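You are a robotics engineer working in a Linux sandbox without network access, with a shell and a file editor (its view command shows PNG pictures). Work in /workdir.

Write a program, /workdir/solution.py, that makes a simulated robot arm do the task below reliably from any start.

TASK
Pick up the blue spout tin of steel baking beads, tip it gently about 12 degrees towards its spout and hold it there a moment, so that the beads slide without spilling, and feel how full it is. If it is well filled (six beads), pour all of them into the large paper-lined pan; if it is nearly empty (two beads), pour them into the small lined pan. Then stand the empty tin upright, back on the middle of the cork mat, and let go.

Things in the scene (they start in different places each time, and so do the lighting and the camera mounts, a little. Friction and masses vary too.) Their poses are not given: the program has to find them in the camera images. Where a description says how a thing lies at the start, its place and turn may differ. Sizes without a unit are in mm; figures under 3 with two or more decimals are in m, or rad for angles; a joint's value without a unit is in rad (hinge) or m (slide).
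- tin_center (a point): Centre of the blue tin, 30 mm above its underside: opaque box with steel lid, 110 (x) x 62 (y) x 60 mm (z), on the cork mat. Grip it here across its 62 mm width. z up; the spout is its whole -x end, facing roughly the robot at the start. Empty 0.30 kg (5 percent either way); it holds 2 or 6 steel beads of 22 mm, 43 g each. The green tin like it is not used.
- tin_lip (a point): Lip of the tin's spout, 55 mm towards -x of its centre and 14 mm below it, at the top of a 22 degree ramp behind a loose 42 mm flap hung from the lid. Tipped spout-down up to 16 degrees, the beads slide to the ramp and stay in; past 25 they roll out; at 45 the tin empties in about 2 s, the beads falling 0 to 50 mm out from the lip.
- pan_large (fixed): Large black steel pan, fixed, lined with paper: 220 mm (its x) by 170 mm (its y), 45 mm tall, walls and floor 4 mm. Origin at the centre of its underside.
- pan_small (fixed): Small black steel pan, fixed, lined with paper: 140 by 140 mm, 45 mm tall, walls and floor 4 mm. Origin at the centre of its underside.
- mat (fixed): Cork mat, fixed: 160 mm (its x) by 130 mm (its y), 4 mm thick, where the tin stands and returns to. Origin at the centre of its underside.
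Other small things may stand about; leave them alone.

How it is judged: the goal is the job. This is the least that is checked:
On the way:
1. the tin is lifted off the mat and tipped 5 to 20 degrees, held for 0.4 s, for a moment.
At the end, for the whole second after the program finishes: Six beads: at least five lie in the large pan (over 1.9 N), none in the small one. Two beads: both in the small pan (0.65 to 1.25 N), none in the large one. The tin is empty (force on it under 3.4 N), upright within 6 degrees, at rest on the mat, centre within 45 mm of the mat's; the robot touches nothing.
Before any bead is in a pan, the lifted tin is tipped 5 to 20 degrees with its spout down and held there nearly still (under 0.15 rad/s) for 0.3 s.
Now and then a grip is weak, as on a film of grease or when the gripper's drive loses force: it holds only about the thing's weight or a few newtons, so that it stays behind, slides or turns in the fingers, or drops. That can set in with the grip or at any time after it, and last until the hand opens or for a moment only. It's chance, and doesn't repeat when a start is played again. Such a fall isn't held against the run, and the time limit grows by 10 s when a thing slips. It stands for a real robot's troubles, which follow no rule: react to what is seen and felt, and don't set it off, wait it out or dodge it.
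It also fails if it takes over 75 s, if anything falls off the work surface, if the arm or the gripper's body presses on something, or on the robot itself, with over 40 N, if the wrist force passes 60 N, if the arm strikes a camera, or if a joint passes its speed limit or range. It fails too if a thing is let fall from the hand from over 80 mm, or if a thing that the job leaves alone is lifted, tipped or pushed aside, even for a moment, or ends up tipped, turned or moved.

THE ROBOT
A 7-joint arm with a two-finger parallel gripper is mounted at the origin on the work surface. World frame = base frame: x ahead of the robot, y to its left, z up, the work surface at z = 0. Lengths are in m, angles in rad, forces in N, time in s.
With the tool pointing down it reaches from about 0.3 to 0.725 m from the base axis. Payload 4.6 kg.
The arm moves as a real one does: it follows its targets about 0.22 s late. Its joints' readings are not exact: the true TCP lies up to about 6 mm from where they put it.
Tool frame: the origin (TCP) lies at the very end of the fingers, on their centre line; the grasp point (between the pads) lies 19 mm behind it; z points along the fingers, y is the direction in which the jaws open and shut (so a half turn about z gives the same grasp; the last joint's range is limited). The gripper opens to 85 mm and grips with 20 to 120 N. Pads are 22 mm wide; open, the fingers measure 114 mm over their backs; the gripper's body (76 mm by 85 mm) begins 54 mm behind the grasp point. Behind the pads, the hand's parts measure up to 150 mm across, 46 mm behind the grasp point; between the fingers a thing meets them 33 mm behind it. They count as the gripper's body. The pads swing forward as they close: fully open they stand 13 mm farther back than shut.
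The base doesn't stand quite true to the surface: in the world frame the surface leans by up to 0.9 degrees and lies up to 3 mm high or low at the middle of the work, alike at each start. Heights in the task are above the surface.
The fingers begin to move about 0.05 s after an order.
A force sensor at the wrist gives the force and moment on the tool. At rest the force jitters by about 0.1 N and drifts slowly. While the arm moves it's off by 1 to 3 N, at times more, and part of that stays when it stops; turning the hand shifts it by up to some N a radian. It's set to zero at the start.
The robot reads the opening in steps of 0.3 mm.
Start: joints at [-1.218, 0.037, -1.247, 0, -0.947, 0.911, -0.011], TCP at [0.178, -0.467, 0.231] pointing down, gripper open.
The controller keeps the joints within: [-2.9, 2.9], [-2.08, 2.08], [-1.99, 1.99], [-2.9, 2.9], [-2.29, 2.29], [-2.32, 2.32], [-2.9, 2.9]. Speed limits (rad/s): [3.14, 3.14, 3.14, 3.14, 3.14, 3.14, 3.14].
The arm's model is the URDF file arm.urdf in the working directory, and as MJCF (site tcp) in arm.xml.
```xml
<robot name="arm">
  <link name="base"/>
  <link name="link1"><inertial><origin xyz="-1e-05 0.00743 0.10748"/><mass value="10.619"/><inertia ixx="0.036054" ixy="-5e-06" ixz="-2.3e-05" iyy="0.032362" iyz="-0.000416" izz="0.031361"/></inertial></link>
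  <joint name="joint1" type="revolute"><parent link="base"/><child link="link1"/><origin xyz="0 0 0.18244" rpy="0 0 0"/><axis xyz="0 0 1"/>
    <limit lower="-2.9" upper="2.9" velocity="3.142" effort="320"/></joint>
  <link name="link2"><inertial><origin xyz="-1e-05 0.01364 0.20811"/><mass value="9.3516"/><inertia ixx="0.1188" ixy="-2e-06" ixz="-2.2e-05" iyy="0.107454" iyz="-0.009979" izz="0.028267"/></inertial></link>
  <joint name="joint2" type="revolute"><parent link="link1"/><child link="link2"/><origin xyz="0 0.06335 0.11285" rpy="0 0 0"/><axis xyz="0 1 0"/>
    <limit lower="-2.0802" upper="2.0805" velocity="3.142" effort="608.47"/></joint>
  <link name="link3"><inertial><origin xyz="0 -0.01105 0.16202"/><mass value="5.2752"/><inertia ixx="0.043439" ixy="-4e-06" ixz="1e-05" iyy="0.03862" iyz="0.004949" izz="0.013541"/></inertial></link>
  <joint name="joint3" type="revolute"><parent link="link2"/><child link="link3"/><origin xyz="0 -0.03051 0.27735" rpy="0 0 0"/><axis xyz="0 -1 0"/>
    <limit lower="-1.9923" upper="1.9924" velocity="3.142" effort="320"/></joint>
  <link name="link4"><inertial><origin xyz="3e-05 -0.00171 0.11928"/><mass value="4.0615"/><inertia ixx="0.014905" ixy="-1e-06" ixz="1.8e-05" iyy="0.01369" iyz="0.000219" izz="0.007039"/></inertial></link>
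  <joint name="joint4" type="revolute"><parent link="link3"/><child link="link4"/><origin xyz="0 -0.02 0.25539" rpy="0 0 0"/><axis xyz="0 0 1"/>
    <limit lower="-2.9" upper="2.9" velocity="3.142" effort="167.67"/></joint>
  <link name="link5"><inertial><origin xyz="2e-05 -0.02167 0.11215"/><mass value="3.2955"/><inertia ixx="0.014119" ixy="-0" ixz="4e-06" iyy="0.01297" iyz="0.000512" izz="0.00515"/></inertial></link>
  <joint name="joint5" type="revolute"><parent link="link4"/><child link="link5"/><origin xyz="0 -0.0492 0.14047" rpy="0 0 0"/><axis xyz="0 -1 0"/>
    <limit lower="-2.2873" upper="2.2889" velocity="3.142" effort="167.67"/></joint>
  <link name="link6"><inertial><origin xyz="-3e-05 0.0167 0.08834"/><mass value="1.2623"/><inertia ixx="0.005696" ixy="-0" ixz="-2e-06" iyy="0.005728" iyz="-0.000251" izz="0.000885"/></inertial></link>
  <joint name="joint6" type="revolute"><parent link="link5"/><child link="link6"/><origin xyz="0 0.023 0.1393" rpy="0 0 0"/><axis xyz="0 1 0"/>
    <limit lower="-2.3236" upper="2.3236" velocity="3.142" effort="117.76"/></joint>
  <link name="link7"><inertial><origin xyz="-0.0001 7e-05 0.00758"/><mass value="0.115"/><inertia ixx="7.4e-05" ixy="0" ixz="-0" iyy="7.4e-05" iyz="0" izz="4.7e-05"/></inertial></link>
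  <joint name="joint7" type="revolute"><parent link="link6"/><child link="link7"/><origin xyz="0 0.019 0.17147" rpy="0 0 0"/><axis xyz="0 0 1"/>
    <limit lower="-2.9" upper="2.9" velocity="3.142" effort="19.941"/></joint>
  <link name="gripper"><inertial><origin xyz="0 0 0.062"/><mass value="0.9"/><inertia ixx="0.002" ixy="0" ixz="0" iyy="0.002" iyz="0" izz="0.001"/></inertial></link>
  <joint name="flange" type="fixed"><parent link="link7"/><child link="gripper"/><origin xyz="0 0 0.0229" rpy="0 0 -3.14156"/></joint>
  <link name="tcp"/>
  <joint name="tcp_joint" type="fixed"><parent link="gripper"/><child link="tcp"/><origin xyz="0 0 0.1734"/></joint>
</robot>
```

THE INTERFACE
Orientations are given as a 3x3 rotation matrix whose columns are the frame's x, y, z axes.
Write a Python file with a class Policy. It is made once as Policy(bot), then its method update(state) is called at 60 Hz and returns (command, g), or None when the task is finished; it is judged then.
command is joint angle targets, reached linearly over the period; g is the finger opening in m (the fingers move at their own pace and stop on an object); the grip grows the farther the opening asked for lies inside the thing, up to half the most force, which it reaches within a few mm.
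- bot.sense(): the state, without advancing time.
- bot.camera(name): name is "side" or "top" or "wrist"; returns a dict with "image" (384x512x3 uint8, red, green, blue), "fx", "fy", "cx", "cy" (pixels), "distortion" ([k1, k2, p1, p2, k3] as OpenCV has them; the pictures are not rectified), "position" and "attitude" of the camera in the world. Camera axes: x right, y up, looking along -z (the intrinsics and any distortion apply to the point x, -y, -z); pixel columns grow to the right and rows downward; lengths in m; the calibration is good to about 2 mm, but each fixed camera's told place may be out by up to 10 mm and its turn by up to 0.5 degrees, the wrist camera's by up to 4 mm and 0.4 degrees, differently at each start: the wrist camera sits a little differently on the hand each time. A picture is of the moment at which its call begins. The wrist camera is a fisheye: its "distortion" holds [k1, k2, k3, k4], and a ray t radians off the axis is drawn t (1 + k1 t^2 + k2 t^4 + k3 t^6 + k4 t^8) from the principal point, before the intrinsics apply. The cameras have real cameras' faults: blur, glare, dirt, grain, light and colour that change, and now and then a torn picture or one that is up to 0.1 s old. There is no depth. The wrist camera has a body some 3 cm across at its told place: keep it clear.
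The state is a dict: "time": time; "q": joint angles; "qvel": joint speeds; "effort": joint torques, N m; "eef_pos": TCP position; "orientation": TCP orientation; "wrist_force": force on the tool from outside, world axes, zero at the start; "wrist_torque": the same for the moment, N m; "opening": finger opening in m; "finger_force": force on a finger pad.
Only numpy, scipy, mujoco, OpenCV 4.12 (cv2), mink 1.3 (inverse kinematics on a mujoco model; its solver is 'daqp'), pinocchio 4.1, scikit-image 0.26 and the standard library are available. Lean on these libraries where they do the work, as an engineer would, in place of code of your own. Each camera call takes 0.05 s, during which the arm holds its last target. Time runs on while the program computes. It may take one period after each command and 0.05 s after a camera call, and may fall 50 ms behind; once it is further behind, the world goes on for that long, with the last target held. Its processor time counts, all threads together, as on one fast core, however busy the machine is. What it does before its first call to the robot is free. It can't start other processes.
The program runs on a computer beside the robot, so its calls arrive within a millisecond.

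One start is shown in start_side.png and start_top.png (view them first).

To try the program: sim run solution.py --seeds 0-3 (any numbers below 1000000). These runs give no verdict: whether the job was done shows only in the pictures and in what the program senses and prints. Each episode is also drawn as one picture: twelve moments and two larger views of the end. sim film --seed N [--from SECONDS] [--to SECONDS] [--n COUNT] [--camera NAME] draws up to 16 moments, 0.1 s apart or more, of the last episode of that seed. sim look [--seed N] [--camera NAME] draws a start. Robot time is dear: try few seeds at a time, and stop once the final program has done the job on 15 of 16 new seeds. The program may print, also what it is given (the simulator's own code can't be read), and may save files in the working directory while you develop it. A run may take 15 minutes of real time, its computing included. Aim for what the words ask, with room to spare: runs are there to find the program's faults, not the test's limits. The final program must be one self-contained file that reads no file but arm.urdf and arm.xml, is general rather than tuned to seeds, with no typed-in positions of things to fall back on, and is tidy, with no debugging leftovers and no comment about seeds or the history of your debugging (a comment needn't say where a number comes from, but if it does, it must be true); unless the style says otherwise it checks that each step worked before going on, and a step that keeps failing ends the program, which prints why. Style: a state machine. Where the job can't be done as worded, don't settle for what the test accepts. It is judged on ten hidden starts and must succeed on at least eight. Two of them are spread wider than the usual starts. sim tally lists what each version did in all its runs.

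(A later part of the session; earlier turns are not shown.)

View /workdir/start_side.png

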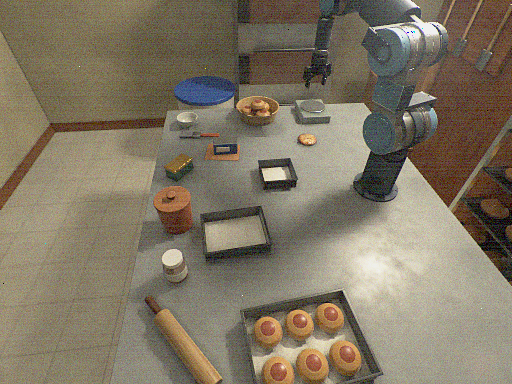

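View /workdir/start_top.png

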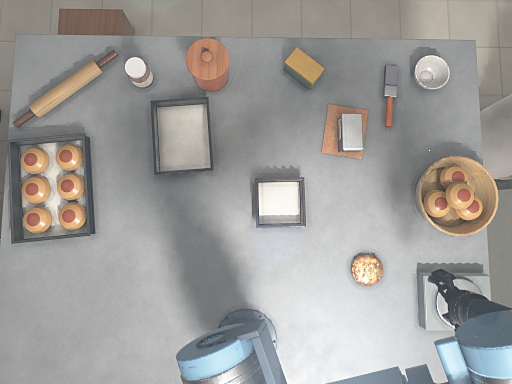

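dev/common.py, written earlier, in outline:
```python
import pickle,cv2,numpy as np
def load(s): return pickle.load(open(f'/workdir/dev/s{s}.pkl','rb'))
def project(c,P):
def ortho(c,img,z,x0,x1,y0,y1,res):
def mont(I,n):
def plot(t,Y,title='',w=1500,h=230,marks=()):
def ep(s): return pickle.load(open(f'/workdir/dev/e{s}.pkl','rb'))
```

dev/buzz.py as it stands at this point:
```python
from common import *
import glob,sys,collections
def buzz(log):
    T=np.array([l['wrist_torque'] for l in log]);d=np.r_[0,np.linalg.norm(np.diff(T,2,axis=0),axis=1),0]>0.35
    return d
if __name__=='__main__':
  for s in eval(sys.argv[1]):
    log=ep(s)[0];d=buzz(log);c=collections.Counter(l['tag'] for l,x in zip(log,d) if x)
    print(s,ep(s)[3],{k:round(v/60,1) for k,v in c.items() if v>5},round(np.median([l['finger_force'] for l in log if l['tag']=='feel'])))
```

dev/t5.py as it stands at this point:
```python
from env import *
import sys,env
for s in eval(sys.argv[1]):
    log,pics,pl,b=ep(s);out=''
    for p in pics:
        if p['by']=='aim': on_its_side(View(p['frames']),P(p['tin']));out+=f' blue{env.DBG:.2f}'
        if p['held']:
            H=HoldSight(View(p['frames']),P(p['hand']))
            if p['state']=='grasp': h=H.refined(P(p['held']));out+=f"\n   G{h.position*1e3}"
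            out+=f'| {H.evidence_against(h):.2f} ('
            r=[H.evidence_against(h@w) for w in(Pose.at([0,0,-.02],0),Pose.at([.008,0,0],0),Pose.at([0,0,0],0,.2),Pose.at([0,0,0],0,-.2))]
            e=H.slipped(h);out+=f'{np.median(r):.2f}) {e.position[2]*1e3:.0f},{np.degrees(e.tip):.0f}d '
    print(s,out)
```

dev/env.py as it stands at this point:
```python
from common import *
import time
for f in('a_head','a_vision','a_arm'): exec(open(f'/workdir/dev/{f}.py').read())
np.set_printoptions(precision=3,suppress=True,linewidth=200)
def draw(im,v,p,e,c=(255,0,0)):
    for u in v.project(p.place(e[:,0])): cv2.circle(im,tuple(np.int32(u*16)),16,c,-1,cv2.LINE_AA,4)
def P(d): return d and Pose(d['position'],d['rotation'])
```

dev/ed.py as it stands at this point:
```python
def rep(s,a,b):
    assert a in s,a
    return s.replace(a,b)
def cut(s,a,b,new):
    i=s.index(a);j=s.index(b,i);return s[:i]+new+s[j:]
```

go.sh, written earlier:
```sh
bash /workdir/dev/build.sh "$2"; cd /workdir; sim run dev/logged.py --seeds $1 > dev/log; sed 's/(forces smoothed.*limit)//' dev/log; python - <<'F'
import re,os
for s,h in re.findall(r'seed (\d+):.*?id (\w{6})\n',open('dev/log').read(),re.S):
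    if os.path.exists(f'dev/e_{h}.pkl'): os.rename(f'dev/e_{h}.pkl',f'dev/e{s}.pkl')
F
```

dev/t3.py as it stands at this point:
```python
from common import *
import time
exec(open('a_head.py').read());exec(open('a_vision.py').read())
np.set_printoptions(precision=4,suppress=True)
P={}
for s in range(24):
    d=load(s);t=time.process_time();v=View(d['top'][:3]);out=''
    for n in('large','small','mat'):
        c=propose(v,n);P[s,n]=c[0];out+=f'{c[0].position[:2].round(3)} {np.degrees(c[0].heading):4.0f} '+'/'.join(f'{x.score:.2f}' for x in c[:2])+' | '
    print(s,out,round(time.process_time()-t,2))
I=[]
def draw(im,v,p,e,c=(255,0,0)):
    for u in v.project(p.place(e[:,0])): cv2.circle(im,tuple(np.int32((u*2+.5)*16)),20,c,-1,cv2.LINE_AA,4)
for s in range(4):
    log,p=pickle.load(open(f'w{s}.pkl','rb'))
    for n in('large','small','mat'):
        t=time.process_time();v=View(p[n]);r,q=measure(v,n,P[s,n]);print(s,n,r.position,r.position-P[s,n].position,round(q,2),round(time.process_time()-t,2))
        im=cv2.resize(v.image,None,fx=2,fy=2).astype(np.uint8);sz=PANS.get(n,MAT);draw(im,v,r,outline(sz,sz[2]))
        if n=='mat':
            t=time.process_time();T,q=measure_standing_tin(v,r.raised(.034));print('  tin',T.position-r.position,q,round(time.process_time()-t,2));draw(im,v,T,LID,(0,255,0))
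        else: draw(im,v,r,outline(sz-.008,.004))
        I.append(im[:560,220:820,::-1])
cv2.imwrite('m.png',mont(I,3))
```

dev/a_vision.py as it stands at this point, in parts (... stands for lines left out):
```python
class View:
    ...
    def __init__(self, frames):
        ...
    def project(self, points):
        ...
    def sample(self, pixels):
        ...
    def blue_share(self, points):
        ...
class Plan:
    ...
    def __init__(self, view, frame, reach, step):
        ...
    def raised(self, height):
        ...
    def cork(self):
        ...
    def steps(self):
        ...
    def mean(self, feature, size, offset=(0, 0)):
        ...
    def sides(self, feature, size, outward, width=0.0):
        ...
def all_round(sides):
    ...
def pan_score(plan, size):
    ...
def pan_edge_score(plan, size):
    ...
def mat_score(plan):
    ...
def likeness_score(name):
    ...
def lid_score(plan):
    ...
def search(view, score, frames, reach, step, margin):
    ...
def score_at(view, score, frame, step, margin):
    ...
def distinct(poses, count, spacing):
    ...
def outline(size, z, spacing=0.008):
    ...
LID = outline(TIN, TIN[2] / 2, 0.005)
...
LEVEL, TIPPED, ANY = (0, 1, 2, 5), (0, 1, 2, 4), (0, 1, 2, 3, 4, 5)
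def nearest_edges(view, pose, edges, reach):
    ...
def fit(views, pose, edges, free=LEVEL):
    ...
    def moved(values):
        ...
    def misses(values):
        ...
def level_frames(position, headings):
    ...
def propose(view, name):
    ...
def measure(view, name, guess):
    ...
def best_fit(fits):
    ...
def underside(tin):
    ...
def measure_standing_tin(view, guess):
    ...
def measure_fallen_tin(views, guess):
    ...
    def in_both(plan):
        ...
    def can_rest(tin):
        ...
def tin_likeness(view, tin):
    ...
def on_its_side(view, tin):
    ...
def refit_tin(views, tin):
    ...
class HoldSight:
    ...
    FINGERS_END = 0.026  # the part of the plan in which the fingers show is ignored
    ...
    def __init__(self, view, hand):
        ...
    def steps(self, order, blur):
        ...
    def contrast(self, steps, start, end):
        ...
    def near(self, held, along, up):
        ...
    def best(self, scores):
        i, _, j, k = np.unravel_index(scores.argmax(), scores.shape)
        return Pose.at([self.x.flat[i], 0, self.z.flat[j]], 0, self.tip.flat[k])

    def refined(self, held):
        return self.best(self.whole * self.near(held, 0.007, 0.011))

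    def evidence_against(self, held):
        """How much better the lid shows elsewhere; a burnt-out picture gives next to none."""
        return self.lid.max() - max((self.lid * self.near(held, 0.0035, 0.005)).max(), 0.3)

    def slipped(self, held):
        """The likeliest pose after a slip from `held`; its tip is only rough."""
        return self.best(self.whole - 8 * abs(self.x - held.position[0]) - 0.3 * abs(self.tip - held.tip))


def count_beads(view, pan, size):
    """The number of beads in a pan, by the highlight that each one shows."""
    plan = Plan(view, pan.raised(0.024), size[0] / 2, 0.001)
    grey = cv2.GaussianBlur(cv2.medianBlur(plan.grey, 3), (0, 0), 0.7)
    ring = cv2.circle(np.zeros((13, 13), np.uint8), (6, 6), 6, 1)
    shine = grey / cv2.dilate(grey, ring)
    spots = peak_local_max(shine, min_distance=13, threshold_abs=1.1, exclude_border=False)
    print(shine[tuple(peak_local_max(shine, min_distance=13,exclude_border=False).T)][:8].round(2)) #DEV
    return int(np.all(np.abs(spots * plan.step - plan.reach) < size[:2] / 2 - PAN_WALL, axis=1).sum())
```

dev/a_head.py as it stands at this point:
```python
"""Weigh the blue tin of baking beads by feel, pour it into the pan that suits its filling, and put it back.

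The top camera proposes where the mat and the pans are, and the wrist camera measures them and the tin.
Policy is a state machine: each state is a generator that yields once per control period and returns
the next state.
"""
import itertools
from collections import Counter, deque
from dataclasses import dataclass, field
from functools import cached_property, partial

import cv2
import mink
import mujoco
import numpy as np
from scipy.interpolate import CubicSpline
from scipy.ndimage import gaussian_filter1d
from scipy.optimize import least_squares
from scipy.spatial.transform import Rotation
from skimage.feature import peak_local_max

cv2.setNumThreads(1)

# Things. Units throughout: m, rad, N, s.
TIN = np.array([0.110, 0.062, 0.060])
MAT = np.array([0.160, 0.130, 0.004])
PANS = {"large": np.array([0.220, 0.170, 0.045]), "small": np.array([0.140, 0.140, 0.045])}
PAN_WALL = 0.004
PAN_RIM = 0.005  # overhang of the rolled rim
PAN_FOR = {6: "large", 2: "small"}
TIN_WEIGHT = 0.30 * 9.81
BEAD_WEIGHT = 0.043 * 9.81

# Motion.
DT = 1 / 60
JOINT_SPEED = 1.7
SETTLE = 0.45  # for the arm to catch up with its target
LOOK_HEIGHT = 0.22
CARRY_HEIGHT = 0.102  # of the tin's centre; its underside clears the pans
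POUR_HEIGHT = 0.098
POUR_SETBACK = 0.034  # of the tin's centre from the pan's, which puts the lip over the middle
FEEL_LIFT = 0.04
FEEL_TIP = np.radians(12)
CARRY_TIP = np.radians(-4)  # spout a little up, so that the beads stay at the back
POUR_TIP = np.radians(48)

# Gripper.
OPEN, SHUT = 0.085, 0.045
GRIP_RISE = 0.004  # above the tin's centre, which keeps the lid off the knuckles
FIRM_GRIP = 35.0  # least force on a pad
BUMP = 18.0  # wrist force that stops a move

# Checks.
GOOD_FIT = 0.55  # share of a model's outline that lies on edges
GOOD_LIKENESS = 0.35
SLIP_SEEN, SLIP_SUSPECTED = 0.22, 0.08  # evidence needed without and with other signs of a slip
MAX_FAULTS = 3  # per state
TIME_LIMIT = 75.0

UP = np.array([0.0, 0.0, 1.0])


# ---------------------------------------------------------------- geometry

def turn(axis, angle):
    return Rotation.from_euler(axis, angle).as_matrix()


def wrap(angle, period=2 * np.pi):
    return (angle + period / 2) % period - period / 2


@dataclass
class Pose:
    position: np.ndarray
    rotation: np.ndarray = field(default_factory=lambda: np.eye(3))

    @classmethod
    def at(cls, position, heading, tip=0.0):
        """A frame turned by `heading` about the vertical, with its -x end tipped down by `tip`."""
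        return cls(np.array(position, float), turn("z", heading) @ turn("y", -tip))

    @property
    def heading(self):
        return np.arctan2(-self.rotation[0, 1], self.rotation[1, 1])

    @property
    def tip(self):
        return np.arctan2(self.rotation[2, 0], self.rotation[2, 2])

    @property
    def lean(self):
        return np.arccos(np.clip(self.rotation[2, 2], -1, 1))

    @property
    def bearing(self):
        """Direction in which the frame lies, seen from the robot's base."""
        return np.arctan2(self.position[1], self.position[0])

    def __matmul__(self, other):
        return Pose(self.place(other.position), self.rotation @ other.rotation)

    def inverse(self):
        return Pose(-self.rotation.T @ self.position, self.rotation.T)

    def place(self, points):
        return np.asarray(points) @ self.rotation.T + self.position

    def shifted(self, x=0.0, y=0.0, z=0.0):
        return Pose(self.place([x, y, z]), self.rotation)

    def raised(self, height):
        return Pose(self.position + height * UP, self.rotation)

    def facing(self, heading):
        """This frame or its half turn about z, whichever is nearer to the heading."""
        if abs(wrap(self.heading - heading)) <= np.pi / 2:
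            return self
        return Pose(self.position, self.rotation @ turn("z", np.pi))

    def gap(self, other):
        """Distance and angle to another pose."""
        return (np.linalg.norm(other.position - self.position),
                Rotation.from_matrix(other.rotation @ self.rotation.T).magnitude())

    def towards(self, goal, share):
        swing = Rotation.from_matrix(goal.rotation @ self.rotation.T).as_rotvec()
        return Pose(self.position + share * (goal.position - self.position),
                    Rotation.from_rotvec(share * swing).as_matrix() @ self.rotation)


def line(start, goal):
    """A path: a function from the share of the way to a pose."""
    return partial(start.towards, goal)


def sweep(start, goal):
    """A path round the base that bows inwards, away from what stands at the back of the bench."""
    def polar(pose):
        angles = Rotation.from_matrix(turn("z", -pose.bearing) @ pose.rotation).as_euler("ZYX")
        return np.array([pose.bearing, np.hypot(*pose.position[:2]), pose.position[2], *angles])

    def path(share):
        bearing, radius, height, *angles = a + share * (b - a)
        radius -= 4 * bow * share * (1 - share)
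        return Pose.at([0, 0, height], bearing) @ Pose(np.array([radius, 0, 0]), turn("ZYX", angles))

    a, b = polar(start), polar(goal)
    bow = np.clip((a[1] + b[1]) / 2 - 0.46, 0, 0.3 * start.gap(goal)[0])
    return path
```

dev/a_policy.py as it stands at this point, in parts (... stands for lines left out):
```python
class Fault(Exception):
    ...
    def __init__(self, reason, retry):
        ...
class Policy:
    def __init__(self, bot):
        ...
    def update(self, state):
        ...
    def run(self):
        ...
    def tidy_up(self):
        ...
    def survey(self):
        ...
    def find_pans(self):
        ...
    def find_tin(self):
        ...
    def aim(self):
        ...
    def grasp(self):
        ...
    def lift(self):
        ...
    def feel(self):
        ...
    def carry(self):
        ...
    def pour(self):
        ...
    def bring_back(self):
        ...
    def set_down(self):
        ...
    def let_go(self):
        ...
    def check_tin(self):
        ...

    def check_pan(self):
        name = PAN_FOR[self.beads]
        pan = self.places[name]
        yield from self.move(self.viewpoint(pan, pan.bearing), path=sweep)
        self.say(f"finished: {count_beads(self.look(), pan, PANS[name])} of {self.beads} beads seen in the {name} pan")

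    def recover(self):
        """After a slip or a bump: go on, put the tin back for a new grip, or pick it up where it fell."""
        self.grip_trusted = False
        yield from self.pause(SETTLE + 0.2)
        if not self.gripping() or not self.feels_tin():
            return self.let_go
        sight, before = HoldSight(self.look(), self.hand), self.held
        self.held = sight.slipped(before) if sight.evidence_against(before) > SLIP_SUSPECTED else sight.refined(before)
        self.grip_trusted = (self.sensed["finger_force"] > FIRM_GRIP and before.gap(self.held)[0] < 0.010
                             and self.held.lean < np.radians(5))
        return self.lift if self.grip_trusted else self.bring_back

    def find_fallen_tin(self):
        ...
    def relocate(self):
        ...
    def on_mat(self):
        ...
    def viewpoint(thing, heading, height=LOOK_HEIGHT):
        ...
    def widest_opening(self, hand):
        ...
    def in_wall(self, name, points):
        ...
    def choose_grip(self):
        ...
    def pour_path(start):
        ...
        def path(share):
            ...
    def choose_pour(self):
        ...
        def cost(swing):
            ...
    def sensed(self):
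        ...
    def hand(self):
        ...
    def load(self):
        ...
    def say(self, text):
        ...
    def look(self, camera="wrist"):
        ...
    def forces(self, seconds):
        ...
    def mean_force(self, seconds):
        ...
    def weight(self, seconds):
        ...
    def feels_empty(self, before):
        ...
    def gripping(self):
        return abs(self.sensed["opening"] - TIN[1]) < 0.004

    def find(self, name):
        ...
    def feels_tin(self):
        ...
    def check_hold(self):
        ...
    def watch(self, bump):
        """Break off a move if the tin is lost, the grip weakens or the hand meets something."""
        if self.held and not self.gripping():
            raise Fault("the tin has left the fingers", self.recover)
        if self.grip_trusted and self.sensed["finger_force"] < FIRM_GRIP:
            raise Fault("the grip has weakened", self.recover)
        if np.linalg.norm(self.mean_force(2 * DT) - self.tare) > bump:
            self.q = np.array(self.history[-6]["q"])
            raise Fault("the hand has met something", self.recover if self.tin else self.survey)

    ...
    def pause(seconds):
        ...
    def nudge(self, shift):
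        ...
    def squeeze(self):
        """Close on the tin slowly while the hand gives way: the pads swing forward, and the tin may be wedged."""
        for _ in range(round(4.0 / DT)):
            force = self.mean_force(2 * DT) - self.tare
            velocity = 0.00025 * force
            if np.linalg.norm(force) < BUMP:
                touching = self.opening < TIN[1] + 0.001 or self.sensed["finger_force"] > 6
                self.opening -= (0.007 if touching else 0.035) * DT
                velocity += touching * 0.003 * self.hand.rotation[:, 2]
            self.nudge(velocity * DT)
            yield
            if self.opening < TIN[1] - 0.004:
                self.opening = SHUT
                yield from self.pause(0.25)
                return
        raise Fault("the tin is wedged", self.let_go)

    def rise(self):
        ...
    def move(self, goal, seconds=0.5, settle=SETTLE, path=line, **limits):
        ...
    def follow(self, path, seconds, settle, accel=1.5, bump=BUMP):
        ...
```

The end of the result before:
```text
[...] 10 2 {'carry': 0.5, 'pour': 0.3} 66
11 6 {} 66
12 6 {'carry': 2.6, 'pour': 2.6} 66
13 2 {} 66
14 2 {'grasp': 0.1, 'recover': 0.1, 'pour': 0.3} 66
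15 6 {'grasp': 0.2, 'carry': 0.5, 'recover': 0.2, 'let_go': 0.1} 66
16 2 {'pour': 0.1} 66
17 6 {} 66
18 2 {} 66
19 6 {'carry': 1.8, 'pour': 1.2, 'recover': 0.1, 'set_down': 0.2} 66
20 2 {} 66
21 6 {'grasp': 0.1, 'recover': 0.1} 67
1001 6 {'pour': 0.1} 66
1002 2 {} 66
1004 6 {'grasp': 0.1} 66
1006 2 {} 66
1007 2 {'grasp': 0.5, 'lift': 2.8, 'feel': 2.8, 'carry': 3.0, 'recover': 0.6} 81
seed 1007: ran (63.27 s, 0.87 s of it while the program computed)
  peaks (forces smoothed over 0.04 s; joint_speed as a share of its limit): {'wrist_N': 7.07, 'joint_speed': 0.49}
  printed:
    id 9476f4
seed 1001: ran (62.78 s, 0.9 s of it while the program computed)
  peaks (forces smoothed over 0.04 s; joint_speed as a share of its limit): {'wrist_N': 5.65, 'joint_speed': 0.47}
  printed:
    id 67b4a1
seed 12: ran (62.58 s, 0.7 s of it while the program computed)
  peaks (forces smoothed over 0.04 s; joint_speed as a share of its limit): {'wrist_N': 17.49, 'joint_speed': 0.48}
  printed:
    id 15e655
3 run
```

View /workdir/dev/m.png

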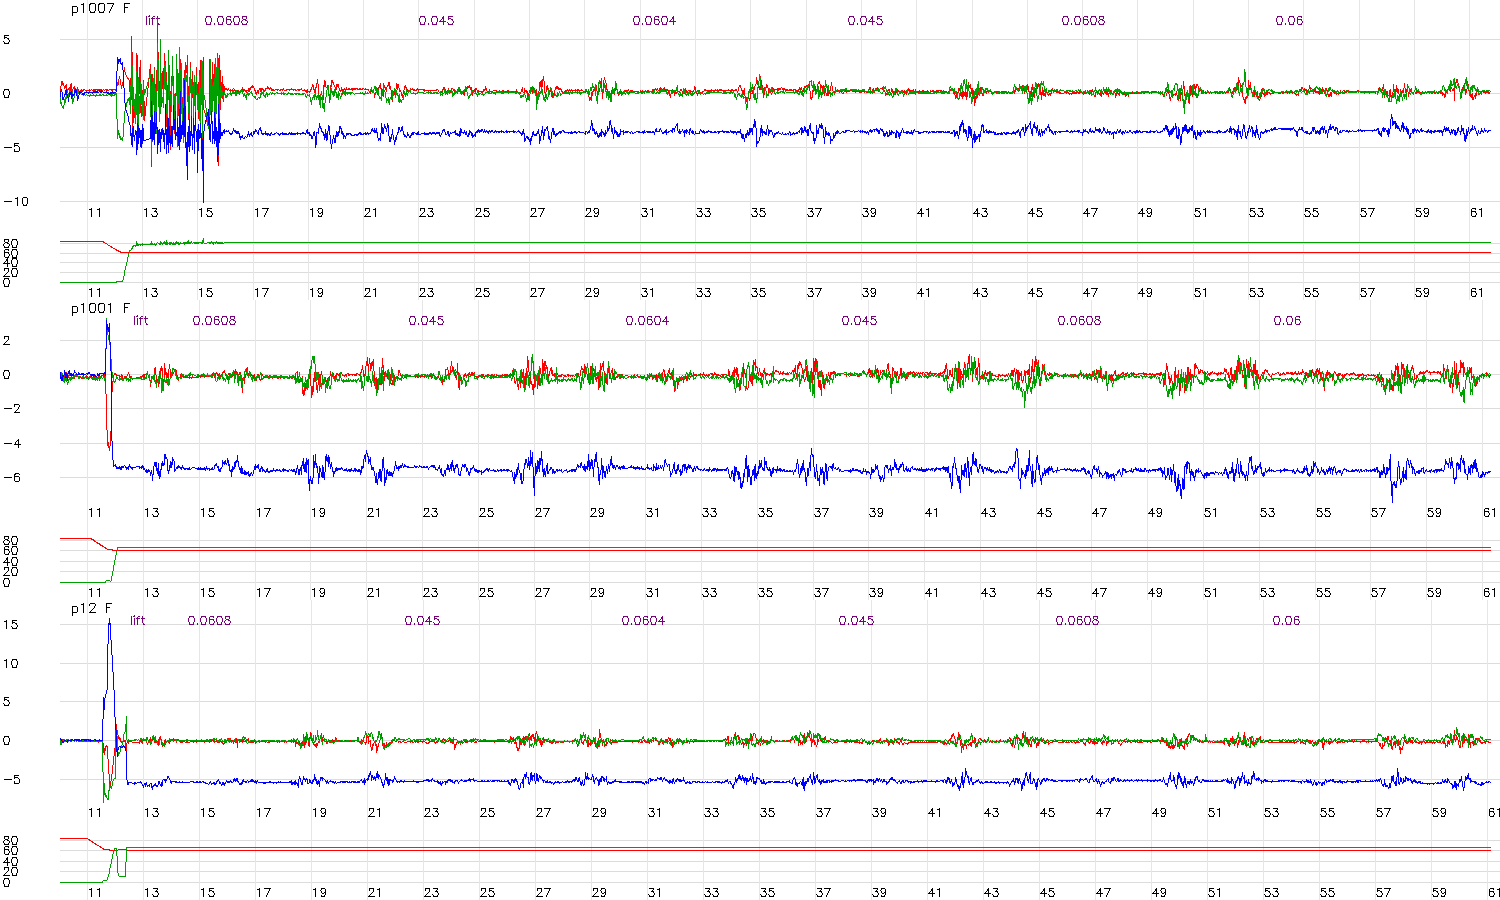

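```bash
cd /workdir/dev; python - <<'E'
from common import *
log=ep(1007)[0];print([(round(l['finger_force']),round(l['opening']*1e3,1)) for l in log if 11.9<l['time']<12.8])
E
for T in 22 35; do cat logged.py - > probe4.py <<E
_Q=Policy
class Policy(_Q):
    def squeeze(self):
        global FIRM_GRIP;FIRM_GRIP=18
        for _ in range(round(4.0 / DT)):
            force = self.mean_force(2 * DT) - self.tare
            velocity = 0.00025 * force
            if np.linalg.norm(force) < BUMP:
                touching = self.opening < TIN[1] + 0.001 or self.sensed["finger_force"] > 6
                self.opening -= (0.004 if touching else 0.035) * DT
                velocity += touching * 0.002 * self.hand.rotation[:, 2]
            self.nudge(velocity * DT)
            yield
            if self.sensed["finger_force"]>$T or self.opening < TIN[1] - 0.004:
                yield from self.pause(0.25);print(self.opening,self.sensed["finger_force"])
                return
    def bring_back(s): yield
E
(cd ..; sim run dev/probe4.py --seeds 1007 | grep -v drawn); mv e_9476f4.pkl eq$T.pkl; done; python buzz.py "['q22','q35']"; python t5.py "['q22','q35']"; python -c "
from common import *
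cv2.imwrite('m.png',np.vstack(traces('q22',10,h=220)+traces('q35',10,h=220)))"
```

View /workdir/dev/m.png

```text
[(0, 74.7), (0, 74.2), (0, 73.7), (0, 72.9), (0, 72.4), (0, 71.9), (0, 71.1), (0, 70.6), (0, 70.1), (0, 69.6), (0, 68.9), (0, 68.3), (0, 67.8), (0, 67.1), (2, 66.6), (2, 66.0), (2, 65.5), (2, 64.8), (2, 64.3), (2, 63.8), (2, 63.2), (2, 63.0), (2, 62.7), (2, 62.5), (2, 62.5), (2, 62.2), (2, 62.2), (3, 62.2), (6, 62.0), (9, 62.0), (13, 62.0), (17, 62.0), (21, 61.7), (26, 61.7), (30, 61.7), (35, 61.7), (39, 61.7), (44, 61.7), (48, 61.5), (53, 61.5), (57, 61.5), (61, 61.5), (66, 61.5), (66, 61.5), (66, 61.5), (67, 61.5), (67, 61.5), (69, 61.5), (69, 61.5), (72, 61.5), (72, 61.5), (72, 61.5), (73, 61.2)]
seed 1007: ran (33.96 s, 0.89 s of it while the program computed)
  peaks (forces smoothed over 0.04 s; joint_speed as a share of its limit): {'wrist_N': 4.96, 'joint_speed': 0.49}
  printed:
    id 9476f4
    0.06116666666666646 32.24114120006561
     18.6 s  the tipped tin weighs 3.98 N: 2 beads, for the small pan
     32.4 s  pouring took the weight from 3.86 to 2.95 N
1 run
seed 1007: ran (34.08 s, 0.92 s of it while the program computed)
  peaks (forces smoothed over 0.04 s; joint_speed as a share of its limit): {'wrist_N': 5.01, 'joint_speed': 0.49}
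  printed:
    id 9476f4
    0.06083333333333313 44.89068388938904
     18.6 s  the tipped tin weighs 3.95 N: 2 beads, for the small pan
     32.5 s  pouring took the weight from 3.84 to 2.87 N
1 run
q22 2 {} 32
q35 2 {} 43
q22  blue-0.08
   G[ 3.  0. -6.]| 0.00 (0.48) -8,4d | 0.01 (0.36) -4,0d | 0.03 (0.34) -8,4d | 0.00 (0.48) -10,8d | 0.01 (0.45) -6,0d | 0.00 (0.48) -10,8d 
q35  blue-0.07
   G[ 3.  0. -4.]| 0.00 (0.43) -8,4d | 0.00 (0.33) -4,0d | 0.14 (0.29) -12,0d | 0.03 (0.29) -12,4d | 0.16 (0.39) -10,-4d | 0.03 (0.29) -12,4d
```

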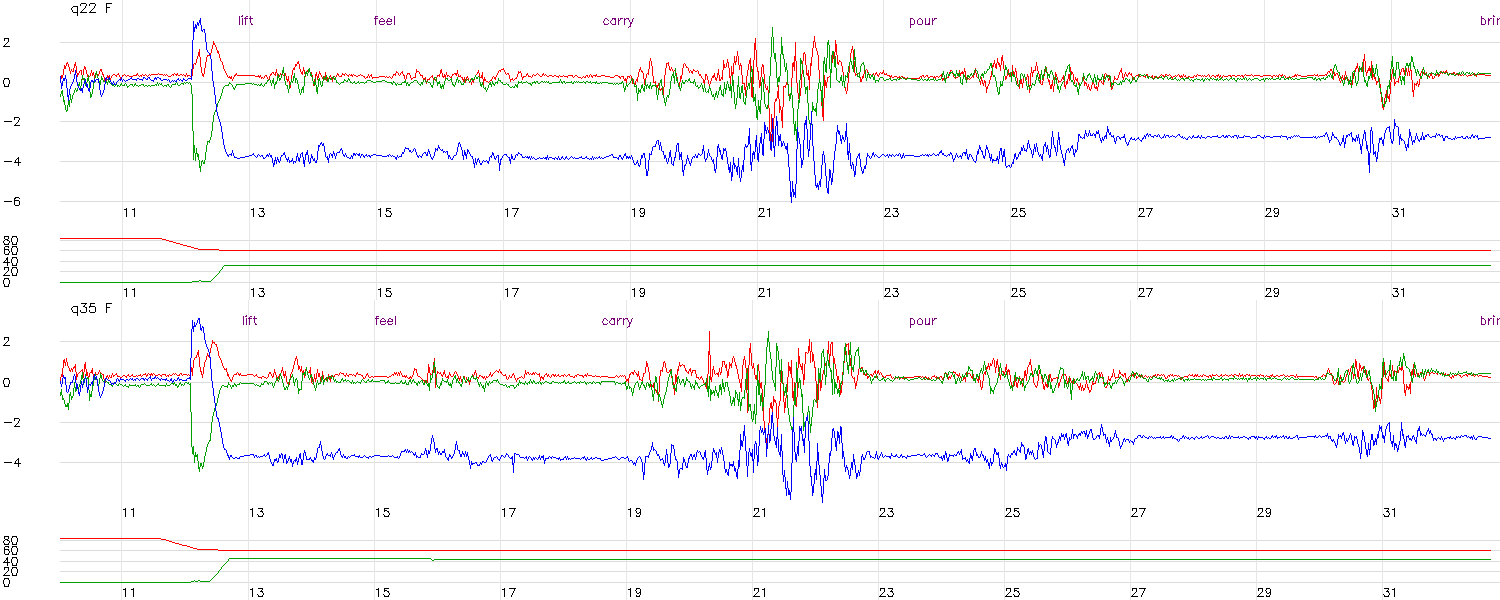

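```bash
cd /workdir/dev; cp e1007.pkl eturn.pkl; python - <<'E'
from env import *
I=[]
for s in ('turn','q35'):
  for p in ep(s)[1]:
    if p['held'] and p['state']!='recover':
        v=View(p['frames']);H=HoldSight(v,P(p['hand']))
        if p['state']=='grasp': h=H.refined(P(p['held']))
        e=H.best(H.whole);im=v.image.astype(np.uint8);draw(im,v,P(p['hand'])@e,np.r_[LID,outline(TIN,-.03)[15:30]*[[0],[0]]+outline(TIN,-.03)[15:30]][:len(LID)])
        im=im[60:330,110:430].copy()
        cv2.putText(im,f"{p['state']} {(e.position*1e3).round()} {np.degrees(e.tip):.0f} ev{H.evidence_against(h):.2f}",(2,15),0,.5,(255,255,0),2);I.append(im[...,::-1])
for s in(1002,1004): I.append(View(ep(s)[1][-1]['frames']).image.astype(np.uint8)[20:290,100:420,::-1])
cv2.imwrite('m.png',mont(I,5))
E
```

View /workdir/dev/m.png

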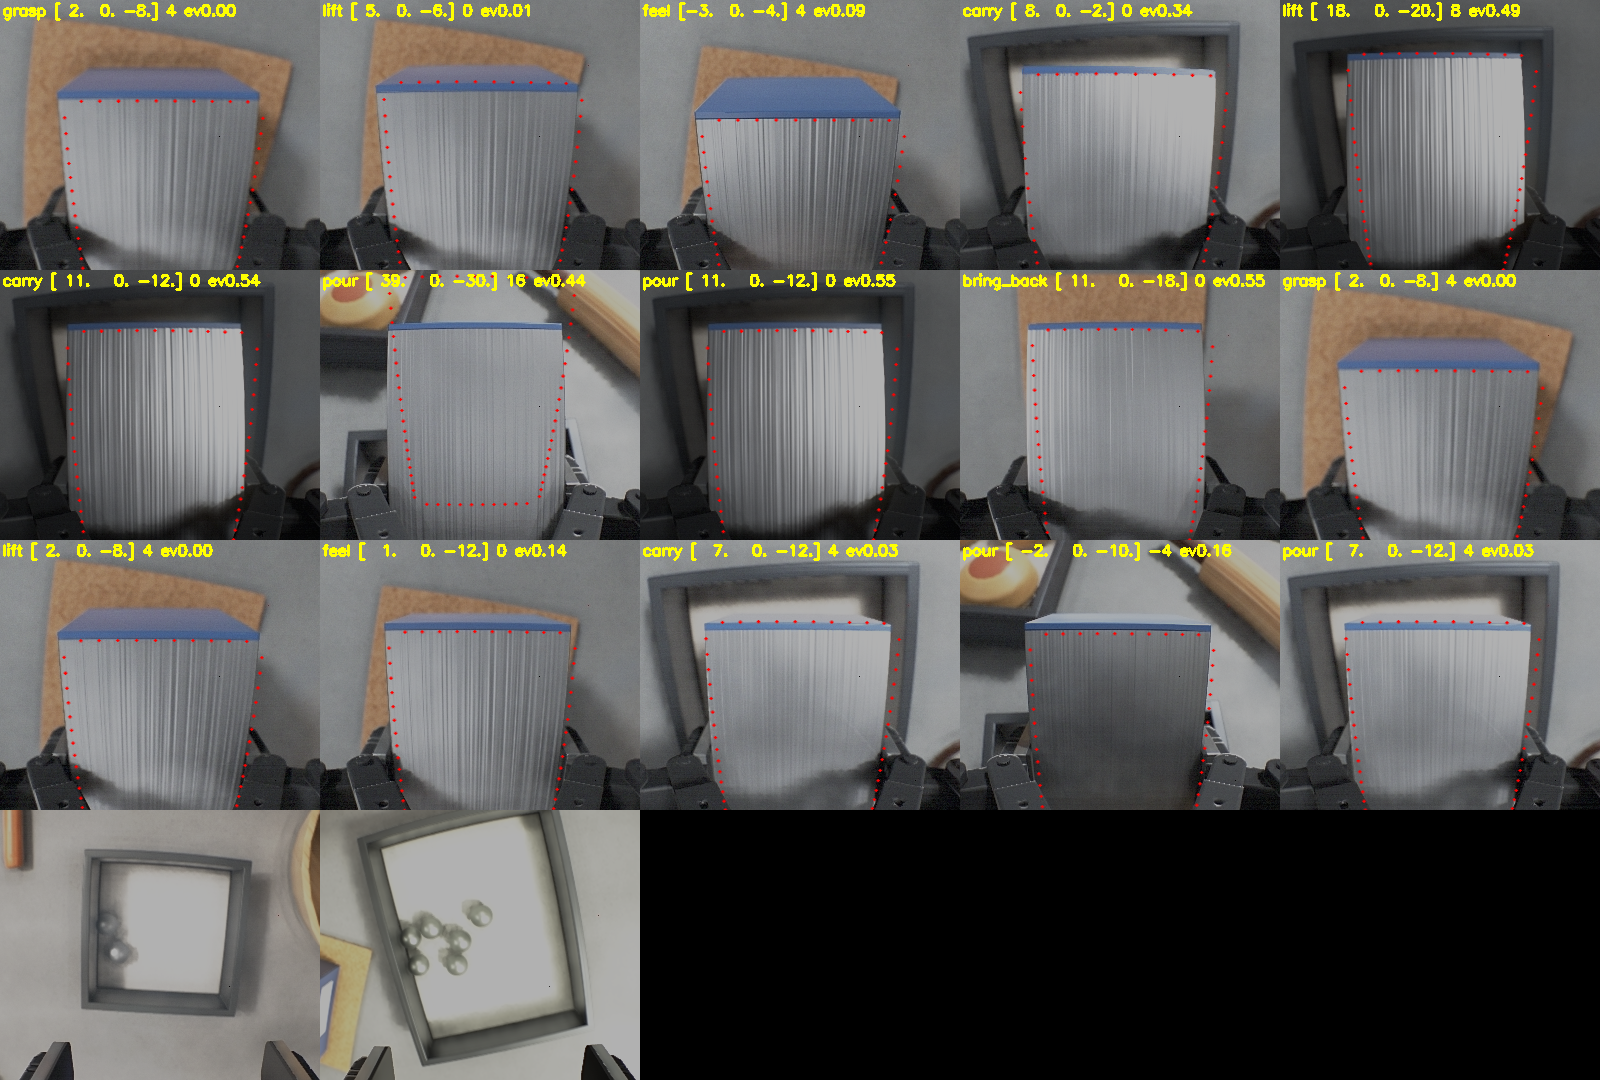

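```bash
cd /workdir/dev; python - <<'E'
from ed import *
s=open('a_vision.py').read()
s=cut(s,"    def evidence_against","def count_beads",'''    def doubt(self, held):
        """A tin sinks or turns between the pads more readily than it slides along its length."""
        return np.clip(30 * (abs(self.x - held.position[0]) - 0.002), 0, 0.2) + 2 * abs(self.x - held.position[0])

    def evidence_against(self, held):
        """How much better the lid shows elsewhere; a burnt-out picture gives next to none."""
        scores = self.lid - self.doubt(held)
        return scores.max() - max((scores * self.near(held, 0.0035, 0.005)).max(), 0.3)

    def slipped(self, held):
        """The likeliest pose after a slip from `held`; its tip is only rough."""
        return self.best((self.lid + self.whole) / 2 - self.doubt(held))


''')
open('a_vision.py','w').write(s)
E
python t5.py "['turn','q22','q35',0,1,2,3,8,9,10,11,12,13,14,16,17,18,19,20,21,1001,1002,1004,1006]" | grep G | sed 's/blue.*//'
python - <<'E'
from env import *
for s in [1,2,3,8,9,10,11,12,13,14,16,17,18,19,20,21,1001,1002,1004,1006,1007]:
    log,pics,pl,b=ep(s);n=PAN_FOR[b];size=PANS[n];plan=Plan(View(pics[-1]['frames']),P(pl[n]).raised(.024),size[0]/2+.01,.001)
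    g=cv2.GaussianBlur(cv2.medianBlur(plan.grey,3),(0,0),.7);o=''
    R=lambda r:cv2.circle(np.zeros((13,13),np.uint8),(6,6),r,1)
    A=np.max([g/cv2.dilate(g,R(r)) for r in(4,5,6)],0)
    k=np.float32(R(6));B=(g/cv2.filter2D(g,-1,k/k.sum()))*(A>1.04)
    for sh in(A,B):
        sp=peak_local_max(sh,min_distance=12,exclude_border=False);sp=sp[np.all(abs(sp*.001-plan.reach)<size[:2]/2-.002,1)];v=sh[tuple(sp.T)];o+=f'  {v[b-1:b+1].round(2)}'
    print(s,b,o)
E
```

```text
   G[ 3.  0. -4.]| 0.02 (0.43) -8,4d | 0.00 (0.34) -8,4d | 0.12 (0.21) 0,-4d | 0.31 (0.20) -4,0d | 0.48 (0.21) -12,0d | 0.49 (0.35) 0,-16d | 0.51 (0.35) 2,-16d | 0.46 (0.34) -2,-20d | 0.53 (0.36) 2,-16d | 0.54 (0.44) 0,-24d 
   G[ 3.  0. -6.]| 0.02 (0.49) -8,4d | 0.04 (0.39) -8,4d | 0.06 (0.37) -8,4d | 0.02 (0.48) -10,8d | 0.01 (0.47) -6,0d | 0.01 (0.48) -10,8d 
   G[ 3.  0. -4.]| 0.03 (0.43) -8,4d | 0.04 (0.35) -8,4d | 0.14 (0.29) -12,0d | 0.01 (0.29) -8,4d | 0.17 (0.39) -12,0d | 0.02 (0.29) -8,4d 
   G[  1.   0. -10.]| 0.00 (0.22) -10,0d | 0.01 (0.18) -6,0d | 0.00 (0.16) -8,0d | -0.09 (-0.09) -6,0d | -0.10 (-0.10) -6,0d | 0.00 (0.14) -6,0d | 0.00 (0.13) -6,0d | 0.00 (0.17) -6,0d  
   G[ 3.  0. -4.]| 0.04 (0.11) -6,4d | 0.05 (0.08) -6,4d | 0.05 (0.08) -6,4d | 0.00 (0.17) -2,0d  
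   G[  1.   0. -10.]| 0.00 (0.20) -10,0d | 0.00 (0.21) -8,0d | 0.00 (0.22) -8,0d | 0.00 (0.21) -8,0d | 0.00 (0.21) -8,0d 
   G[ 2.  0. -4.]| 0.01 (0.33) -4,0d  
   G[ 3.  0. -6.]| 0.00 (0.37) -6,0d | 0.00 (0.29) -6,0d | 0.01 (0.29) -10,4d | 0.06 (0.32) 0,0d | 0.01 (0.42) -4,0d | 0.05 (0.31) 0,0d | 0.00 (0.22) -4,0d 
   G[ 3.  0. -8.]| 0.00 (0.41) -8,0d | 0.00 (0.41) -8,0d | 0.01 (0.33) -8,0d | 0.04 (0.41) -10,4d | 0.00 (0.47) -6,0d  
   G[ 1.  0. -6.]| 0.00 (0.45) -8,4d | 0.00 (0.48) -8,4d | 0.00 (0.40) -8,4d 
   G[ 1.  0. -6.]| 0.00 (0.34) -6,0d | 0.00 (0.31) -6,0d | 0.11 (0.20) -22,0d | 0.08 (0.23) -22,0d | 0.03 (0.09) -20,4d | 0.06 (0.18) -22,0d | 0.29 (0.29) -14,0d | 0.07 (0.14) -16,0d | 0.11 (0.21) -18,0d 
   G[ 3.  0. -6.]| 0.01 (0.38) -6,0d | 0.00 (0.30) -10,4d | 0.02 (0.36) -10,4d | 0.01 (0.29) -10,4d | 0.05 (0.36) -8,4d | 0.01 (0.30) -10,4d | 0.03 (0.32) -4,0d 
   G[ 2.  0. -4.]| 0.01 (0.38) -8,4d | 0.00 (0.33) -6,0d | 0.00 (0.37) -8,4d | 0.01 (0.37) -8,4d | 0.00 (0.47) -4,0d | 0.03 (0.36) -8,4d | 0.00 (0.38) -4,0d 
   G[ 2.  0. -2.]| 0.00 (0.30) -2,0d | 0.00 (0.21) -2,0d | 0.02 (0.45) -6,4d | 0.00 (0.39) 2,0d | 0.00 (0.44) -2,0d | 0.00 (0.40) 2,0d | 0.00 (0.41) -2,0d 
   G[1. 0. 0.]| 0.00 (0.37) 0,0d | 0.00 (0.37) 0,0d | 0.00 (0.38) -6,0d | 0.04 (0.29) -6,0d | 0.01 (0.18) -2,0d | 0.07 (0.29) -6,0d | 0.00 (0.36) -2,0d 
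   G[ 3.  0. -6.]| 0.00 (0.37) -8,4d | 0.01 (0.40) -10,4d | 0.03 (0.27) -10,4d | 0.00 (0.44) -6,0d | 0.02 (0.48) -8,0d | 0.00 (0.47) -6,0d | 0.00 (0.42) -6,0d 
   G[ 0.  0. -4.]| 0.00 (0.38) -8,4d | 0.00 (0.36) -8,4d | 0.00 (0.32) -10,4d | 0.00 (0.44) -10,4d | 0.00 (0.42) -4,0d | 0.00 (0.42) -8,4d | 0.02 (0.36) -10,4d 
   G[ 3.  0. -4.]| 0.00 (0.36) -4,0d | 0.02 (0.31) -4,0d  
   G[ 3.  0. -4.]| 0.04 (0.34) -8,4d | 0.03 (0.31) -4,0d | 0.04 (0.34) -6,4d | 0.08 (0.41) 2,4d | 0.00 (0.33) -4,0d | 0.07 (0.41) 2,4d | 0.00 (0.25) -4,0d 
   G[ 3.  0. -6.]| 0.00 (0.35) -6,0d | 0.01 (0.14) -8,4d | 0.01 (0.30) -6,0d  
   G[ 3.  0. -4.]| 0.02 (0.15) -6,4d | 0.03 (0.26) -8,4d | 0.02 (0.26) -6,0d | 0.01 (0.36) -4,0d | 0.01 (0.26) -6,0d | 0.04 (0.21) -8,4d 
   G[ 0.  0. -4.]| 0.03 (0.37) -4,0d | 0.00 (0.33) -4,0d | 0.00 (0.31) -4,0d | 0.00 (0.48) -4,0d  
   G[ 1.  0. -6.]| 0.01 (0.40) -8,4d | 0.03 (0.31) -6,0d | 0.00 (0.46) -6,0d | 0.00 (0.34) -8,4d | 0.00 (0.46) -6,0d | 0.01 (0.31) -10,4d 
   G[ 1.  0. -6.]| 0.02 (0.40) -6,0d | 0.00 (0.31) -10,4d | 0.00 (0.36) -10,4d  
   G[3. 0. 0.]| 0.00 (0.29) 2,0d | 0.05 (0.34) -8,4d | 0.03 (0.40) -6,4d | 0.00 (0.21) -2,0d | 0.02 (0.39) -8,4d | 0.03 (0.33) -8,4d 
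   G[ 0.  0. -8.]| 0.00 (0.45) -8,0d | 0.00 (0.49) -8,0d | 0.02 (0.38) -2,0d | 0.08 (0.31) 0,-12d | 0.02 (0.36) -14,-4d | 0.00 (0.48) -10,0d  
   G[ 0.  0. -4.]| 0.05 (0.42) -6,4d | 0.01 (0.27) -6,4d | 0.01 (0.49) -6,4d 
   G[ 3.  0. -6.]| 0.00 (0.39) -8,4d | 0.00 (0.23) -8,4d | 0.00 (0.46) -8,4d | 0.49 (0.34) -38,0d | 0.62 (0.48) -38,0d  
   G[ 3.  0. -6.]| 0.00 (0.37) -8,4d | 0.00 (0.22) -6,0d | 0.00 (0.49) -2,0d | 0.00 (0.55) -6,0d | 0.00 (0.48) -2,0d | 0.00 (0.16) -6,0d 
   G[ 1.  0. -2.]| 0.00 (0.31) -6,4d | 0.00 (0.26) -6,4d | 0.00 (0.34) -2,0d | 0.01 (0.20) -14,4d  
   G[ 0.  0. -2.]| 0.00 (0.31) -2,0d | 0.14 (0.19) -16,4d | 0.00 (0.19) -4,0d | 0.00 (0.31) -4,0d | 0.00 (0.19) -4,0d | 0.00 (0.24) -4,0d 
   G[ 3.  0. -4.]| 0.00 (0.38) -8,4d | 0.00 (0.36) -8,4d | 0.00 (0.46) -8,4d | 0.00 (0.50) -4,0d | 0.01 (0.40) -10,4d | 0.00 (0.42) -4,0d | 0.00 (0.24) -4,0d 
   G[ 1.  0. -6.]| 0.00 (0.36) -6,0d | 0.02 (0.26) -8,4d | 0.02 (0.25) -8,4d | 0.09 (0.38) 2,0d | 0.00 (0.24) -6,0d | 0.09 (0.39) 2,0d | 0.00 (0.29) -6,0d 
   G[  1.   0. -12.]| 0.00 (0.30) -12,0d | 0.00 (0.40) -12,0d | 0.00 (0.39) -12,0d | 0.01 (0.07) -6,0d | 0.00 (0.43) -8,0d | 0.00 (0.08) -8,0d | 0.00 (0.36) -12,0d 
   G[ 3.  0. -4.]| 0.00 (0.41) -4,0d | 0.04 (0.19) -8,4d | 0.00 (0.26) -4,0d | 0.02 (0.40) -8,4d | 0.02 (0.51) -4,0d | 0.03 (0.40) -8,4d | 0.01 (0.26) -4,0d 
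1 6   [1.53 1.01]  [1.65]
2 2   [1.31 1.04]  [1.46 1.22]
3 2   [1.49 1.06]  [1.7  1.36]
8 2   [1.22 1.02]  [1.75]
9 2   [1.39 1.05]  [1.59 1.55]
10 2   [1.18 1.01]  [1.77]
11 6   [1.22 1.01]  [1.45]
12 6   [1.25 1.02]  [1.77]
13 2   [1.19 1.15]  [1.42]
14 2   [1.32 1.  ]  [1.46]
16 2   [1.45 1.04]  [1.76 1.25]
17 6   [1.37 1.01]  [1.74]
18 2   [1.48 1.01]  [1.87]
19 6   [1.28 1.02]  [1.77]
20 2   [1.67 1.02]  [1.99]
21 6   [1.81 1.02]  [2.22]
1001 6   [1.14 1.02]  [1.52]
1002 2   [1.06 1.02]  [1.35]
1004 6   [1.03 1.  ]  []
1006 2   [1.42 1.03]  [1.71]
1007 2   [1.56 1.08]  [1.77 1.33]
```

```bash
cd /workdir/dev; python - <<'E'
from ed import *
s=open('a_head.py').read()
s=rep(s,"OPEN, SHUT = 0.085, 0.045","OPEN = 0.085\nTIGHTEST = TIN[1] - 0.0014")
s=rep(s,"FIRM_GRIP = 35.0  # least force on a pad","GRIP_FORCE = 22.0  # pad force at which closing stops; it settles near 32 N, and much more makes the tin chatter\nFIRM_GRIP = 20.0  # least pad force of a sound grip")
s=rep(s,"0.22, 0.08","0.16, 0.08");open('a_head.py','w').write(s)
p=open('a_policy.py').read()
p=rep(p,"(0.007 if touching","(0.004 if touching");p=rep(p,"touching * 0.003","touching * 0.002")
p=rep(p,'''            if self.opening < TIN[1] - 0.004:
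                self.opening = SHUT
''','''            if self.opening < TIGHTEST or (self.opening < TIN[1] and self.sensed["finger_force"] > GRIP_FORCE):
''')
p=rep(p,'''        return abs(self.sensed["opening"] - TIN[1]) < 0.004''','''        return abs(self.sensed["opening"] - TIN[1]) < 0.004 and self.sensed["finger_force"] > 1.0''')
p=rep(p,'''        return self.lift if self.grip_trusted else self.bring_back
''','''        if self.grip_trusted:
            return self.lift
        self.opening = TIGHTEST
        return self.bring_back
''')
p=cut(p,'''        self.say(f"finished: {count''',"    def recover",'''        seen = count_beads(self.look(), pan, PANS[name])
        remark = "; the rest are spilt or hidden by glare" if seen < self.beads else ""
        self.say(f"finished: {seen} of {self.beads} beads seen in the {name} pan{remark}")

''')
p=rep(p,'"the tin has left the fingers"','"the fingers no longer press on the tin"')
open('a_policy.py','w').write(p)
E
bash go.sh 0,12,22,23 "{0:('pour',2.4,.066,.5),22:('carry',2.0,.0625,.05),23:('feel',2.2,.066,.5)}" | grep -v drawn; python buzz.py "[0,12,22,23]"; python t5.py "[0,12,22,23]"
```

```text
seed 0: ran (58.68 s, 2.94 s of it while the program computed)
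  peaks : {'wrist_N': 6.58, 'joint_speed': 0.51}
  printed:
    id 7e6eb3
    inject ('pour', 2.4, 0.066, 0.5)
     18.1 s  the tipped tin weighs 5.75 N: 6 beads, for the large pan
    injected 24.5
     24.6 s  pour: the fingers no longer press on the tin
     28.6 s  found the tin again, leaning 26 degrees
     48.6 s  pouring took the weight from 2.86 to 2.87 N
     55.3 s  the tin stands 2 mm from the middle of the mat
     57.1 s  finished: 0 of 6 beads seen in the large pan; the rest are spilt or hidden by glare
seed 12: ran (42.86 s, 1.07 s of it while the program computed)
  peaks : {'wrist_N': 14.71, 'joint_speed': 0.48}
  printed:
    id 15e655
    inject None
     18.1 s  the tipped tin weighs 5.44 N: 6 beads, for the large pan
     31.4 s  pouring took the weight from 5.43 to 2.93 N
     39.5 s  the tin stands 4 mm from the middle of the mat
     41.4 s  finished: 6 of 6 beads seen in the large pan
seed 22: ran (61.08 s, 1.21 s of it while the program computed)
  peaks : {'wrist_N': 8.69, 'joint_speed': 0.48}
  printed:
    id ebe8ad
    inject ('carry', 2.0, 0.0625, 0.05)
     17.4 s  the tipped tin weighs 4.02 N: 2 beads, for the small pan
    injected 19.43
     19.5 s  carry: the fingers no longer press on the tin
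     49.1 s  pouring took the weight from 4.01 to 3.13 N
     57.4 s  the tin stands 2 mm from the middle of the mat
     59.5 s  finished: 2 of 2 beads seen in the small pan
seed 23: ran (54.99 s, 1.21 s of it while the program computed)
  peaks : {'wrist_N': 14.88, 'joint_speed': 0.52}
  printed:
    id f5a5d6
    inject ('feel', 2.2, 0.066, 0.5)
    injected 16.09
     16.2 s  feel: the fingers no longer press on the tin
     30.1 s  the tipped tin weighs 5.69 N: 6 beads, for the large pan
     43.3 s  pouring took the weight from 5.59 to 3.17 N
     51.5 s  the tin stands 2 mm from the middle of the mat
     53.5 s  finished: 6 of 6 beads seen in the large pan
4 run
0 6 {} 31
12 6 {'grasp': 0.1} 32
22 2 {'grasp': 0.1} 30
23 6 {} 32
0  blue-0.04
   G[  1.   0. -10.]| 0.00 (0.22) -10,0d | 0.00 (0.14) -14,0d | 0.00 (0.19) -12,0d | -0.10 (-0.10) -6,-4d  blue0.02
   G[ 1.  0. -4.]| 0.00 (0.15) -6,4d | 0.00 (0.12) -8,4d | 0.00 (0.08) 0,-4d | 0.00 (0.56) -2,0d | 0.00 (0.09) 0,-4d | 0.05 (0.17) -14,4d 
12  blue-0.00
   G[ 3.  0. -6.]| 0.00 (0.46) -8,4d | 0.02 (0.43) -8,4d | 0.01 (0.22) -6,0d | 0.00 (0.47) -4,0d | 0.00 (0.47) -6,0d | 0.00 (0.48) -4,0d | 0.03 (0.43) -4,0d 
22  blue-0.11
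   G[ 0.  0. -6.]| 0.00 (0.40) -8,4d | 0.00 (0.36) -8,4d | 0.00 (0.29) -8,4d | 0.37 (0.37) -20,4d | 0.10 (0.20) -20,4d  blue-0.09
   G[ 2.  0. -6.]| 0.02 (0.41) -8,4d | 0.00 (0.34) -8,4d | 0.00 (0.38) -2,0d | 0.00 (0.44) -6,4d | 0.00 (0.39) -2,0d | 0.00 (0.38) -8,4d 
23  blue-0.02
   G[ 1.  0. -6.]| 0.00 (0.38) -6,0d | 0.00 (0.18) -10,4d  blue-0.02
   G[ 1.  0. -6.]| 0.00 (0.37) -6,0d | 0.00 (0.18) -10,4d | 0.00 (0.19) -10,4d | 0.01 (0.13) 0,-4d | 0.00 (0.26) -4,0d | 0.01 (0.14) 0,-4d | 0.00 (0.20) -10,4d
```

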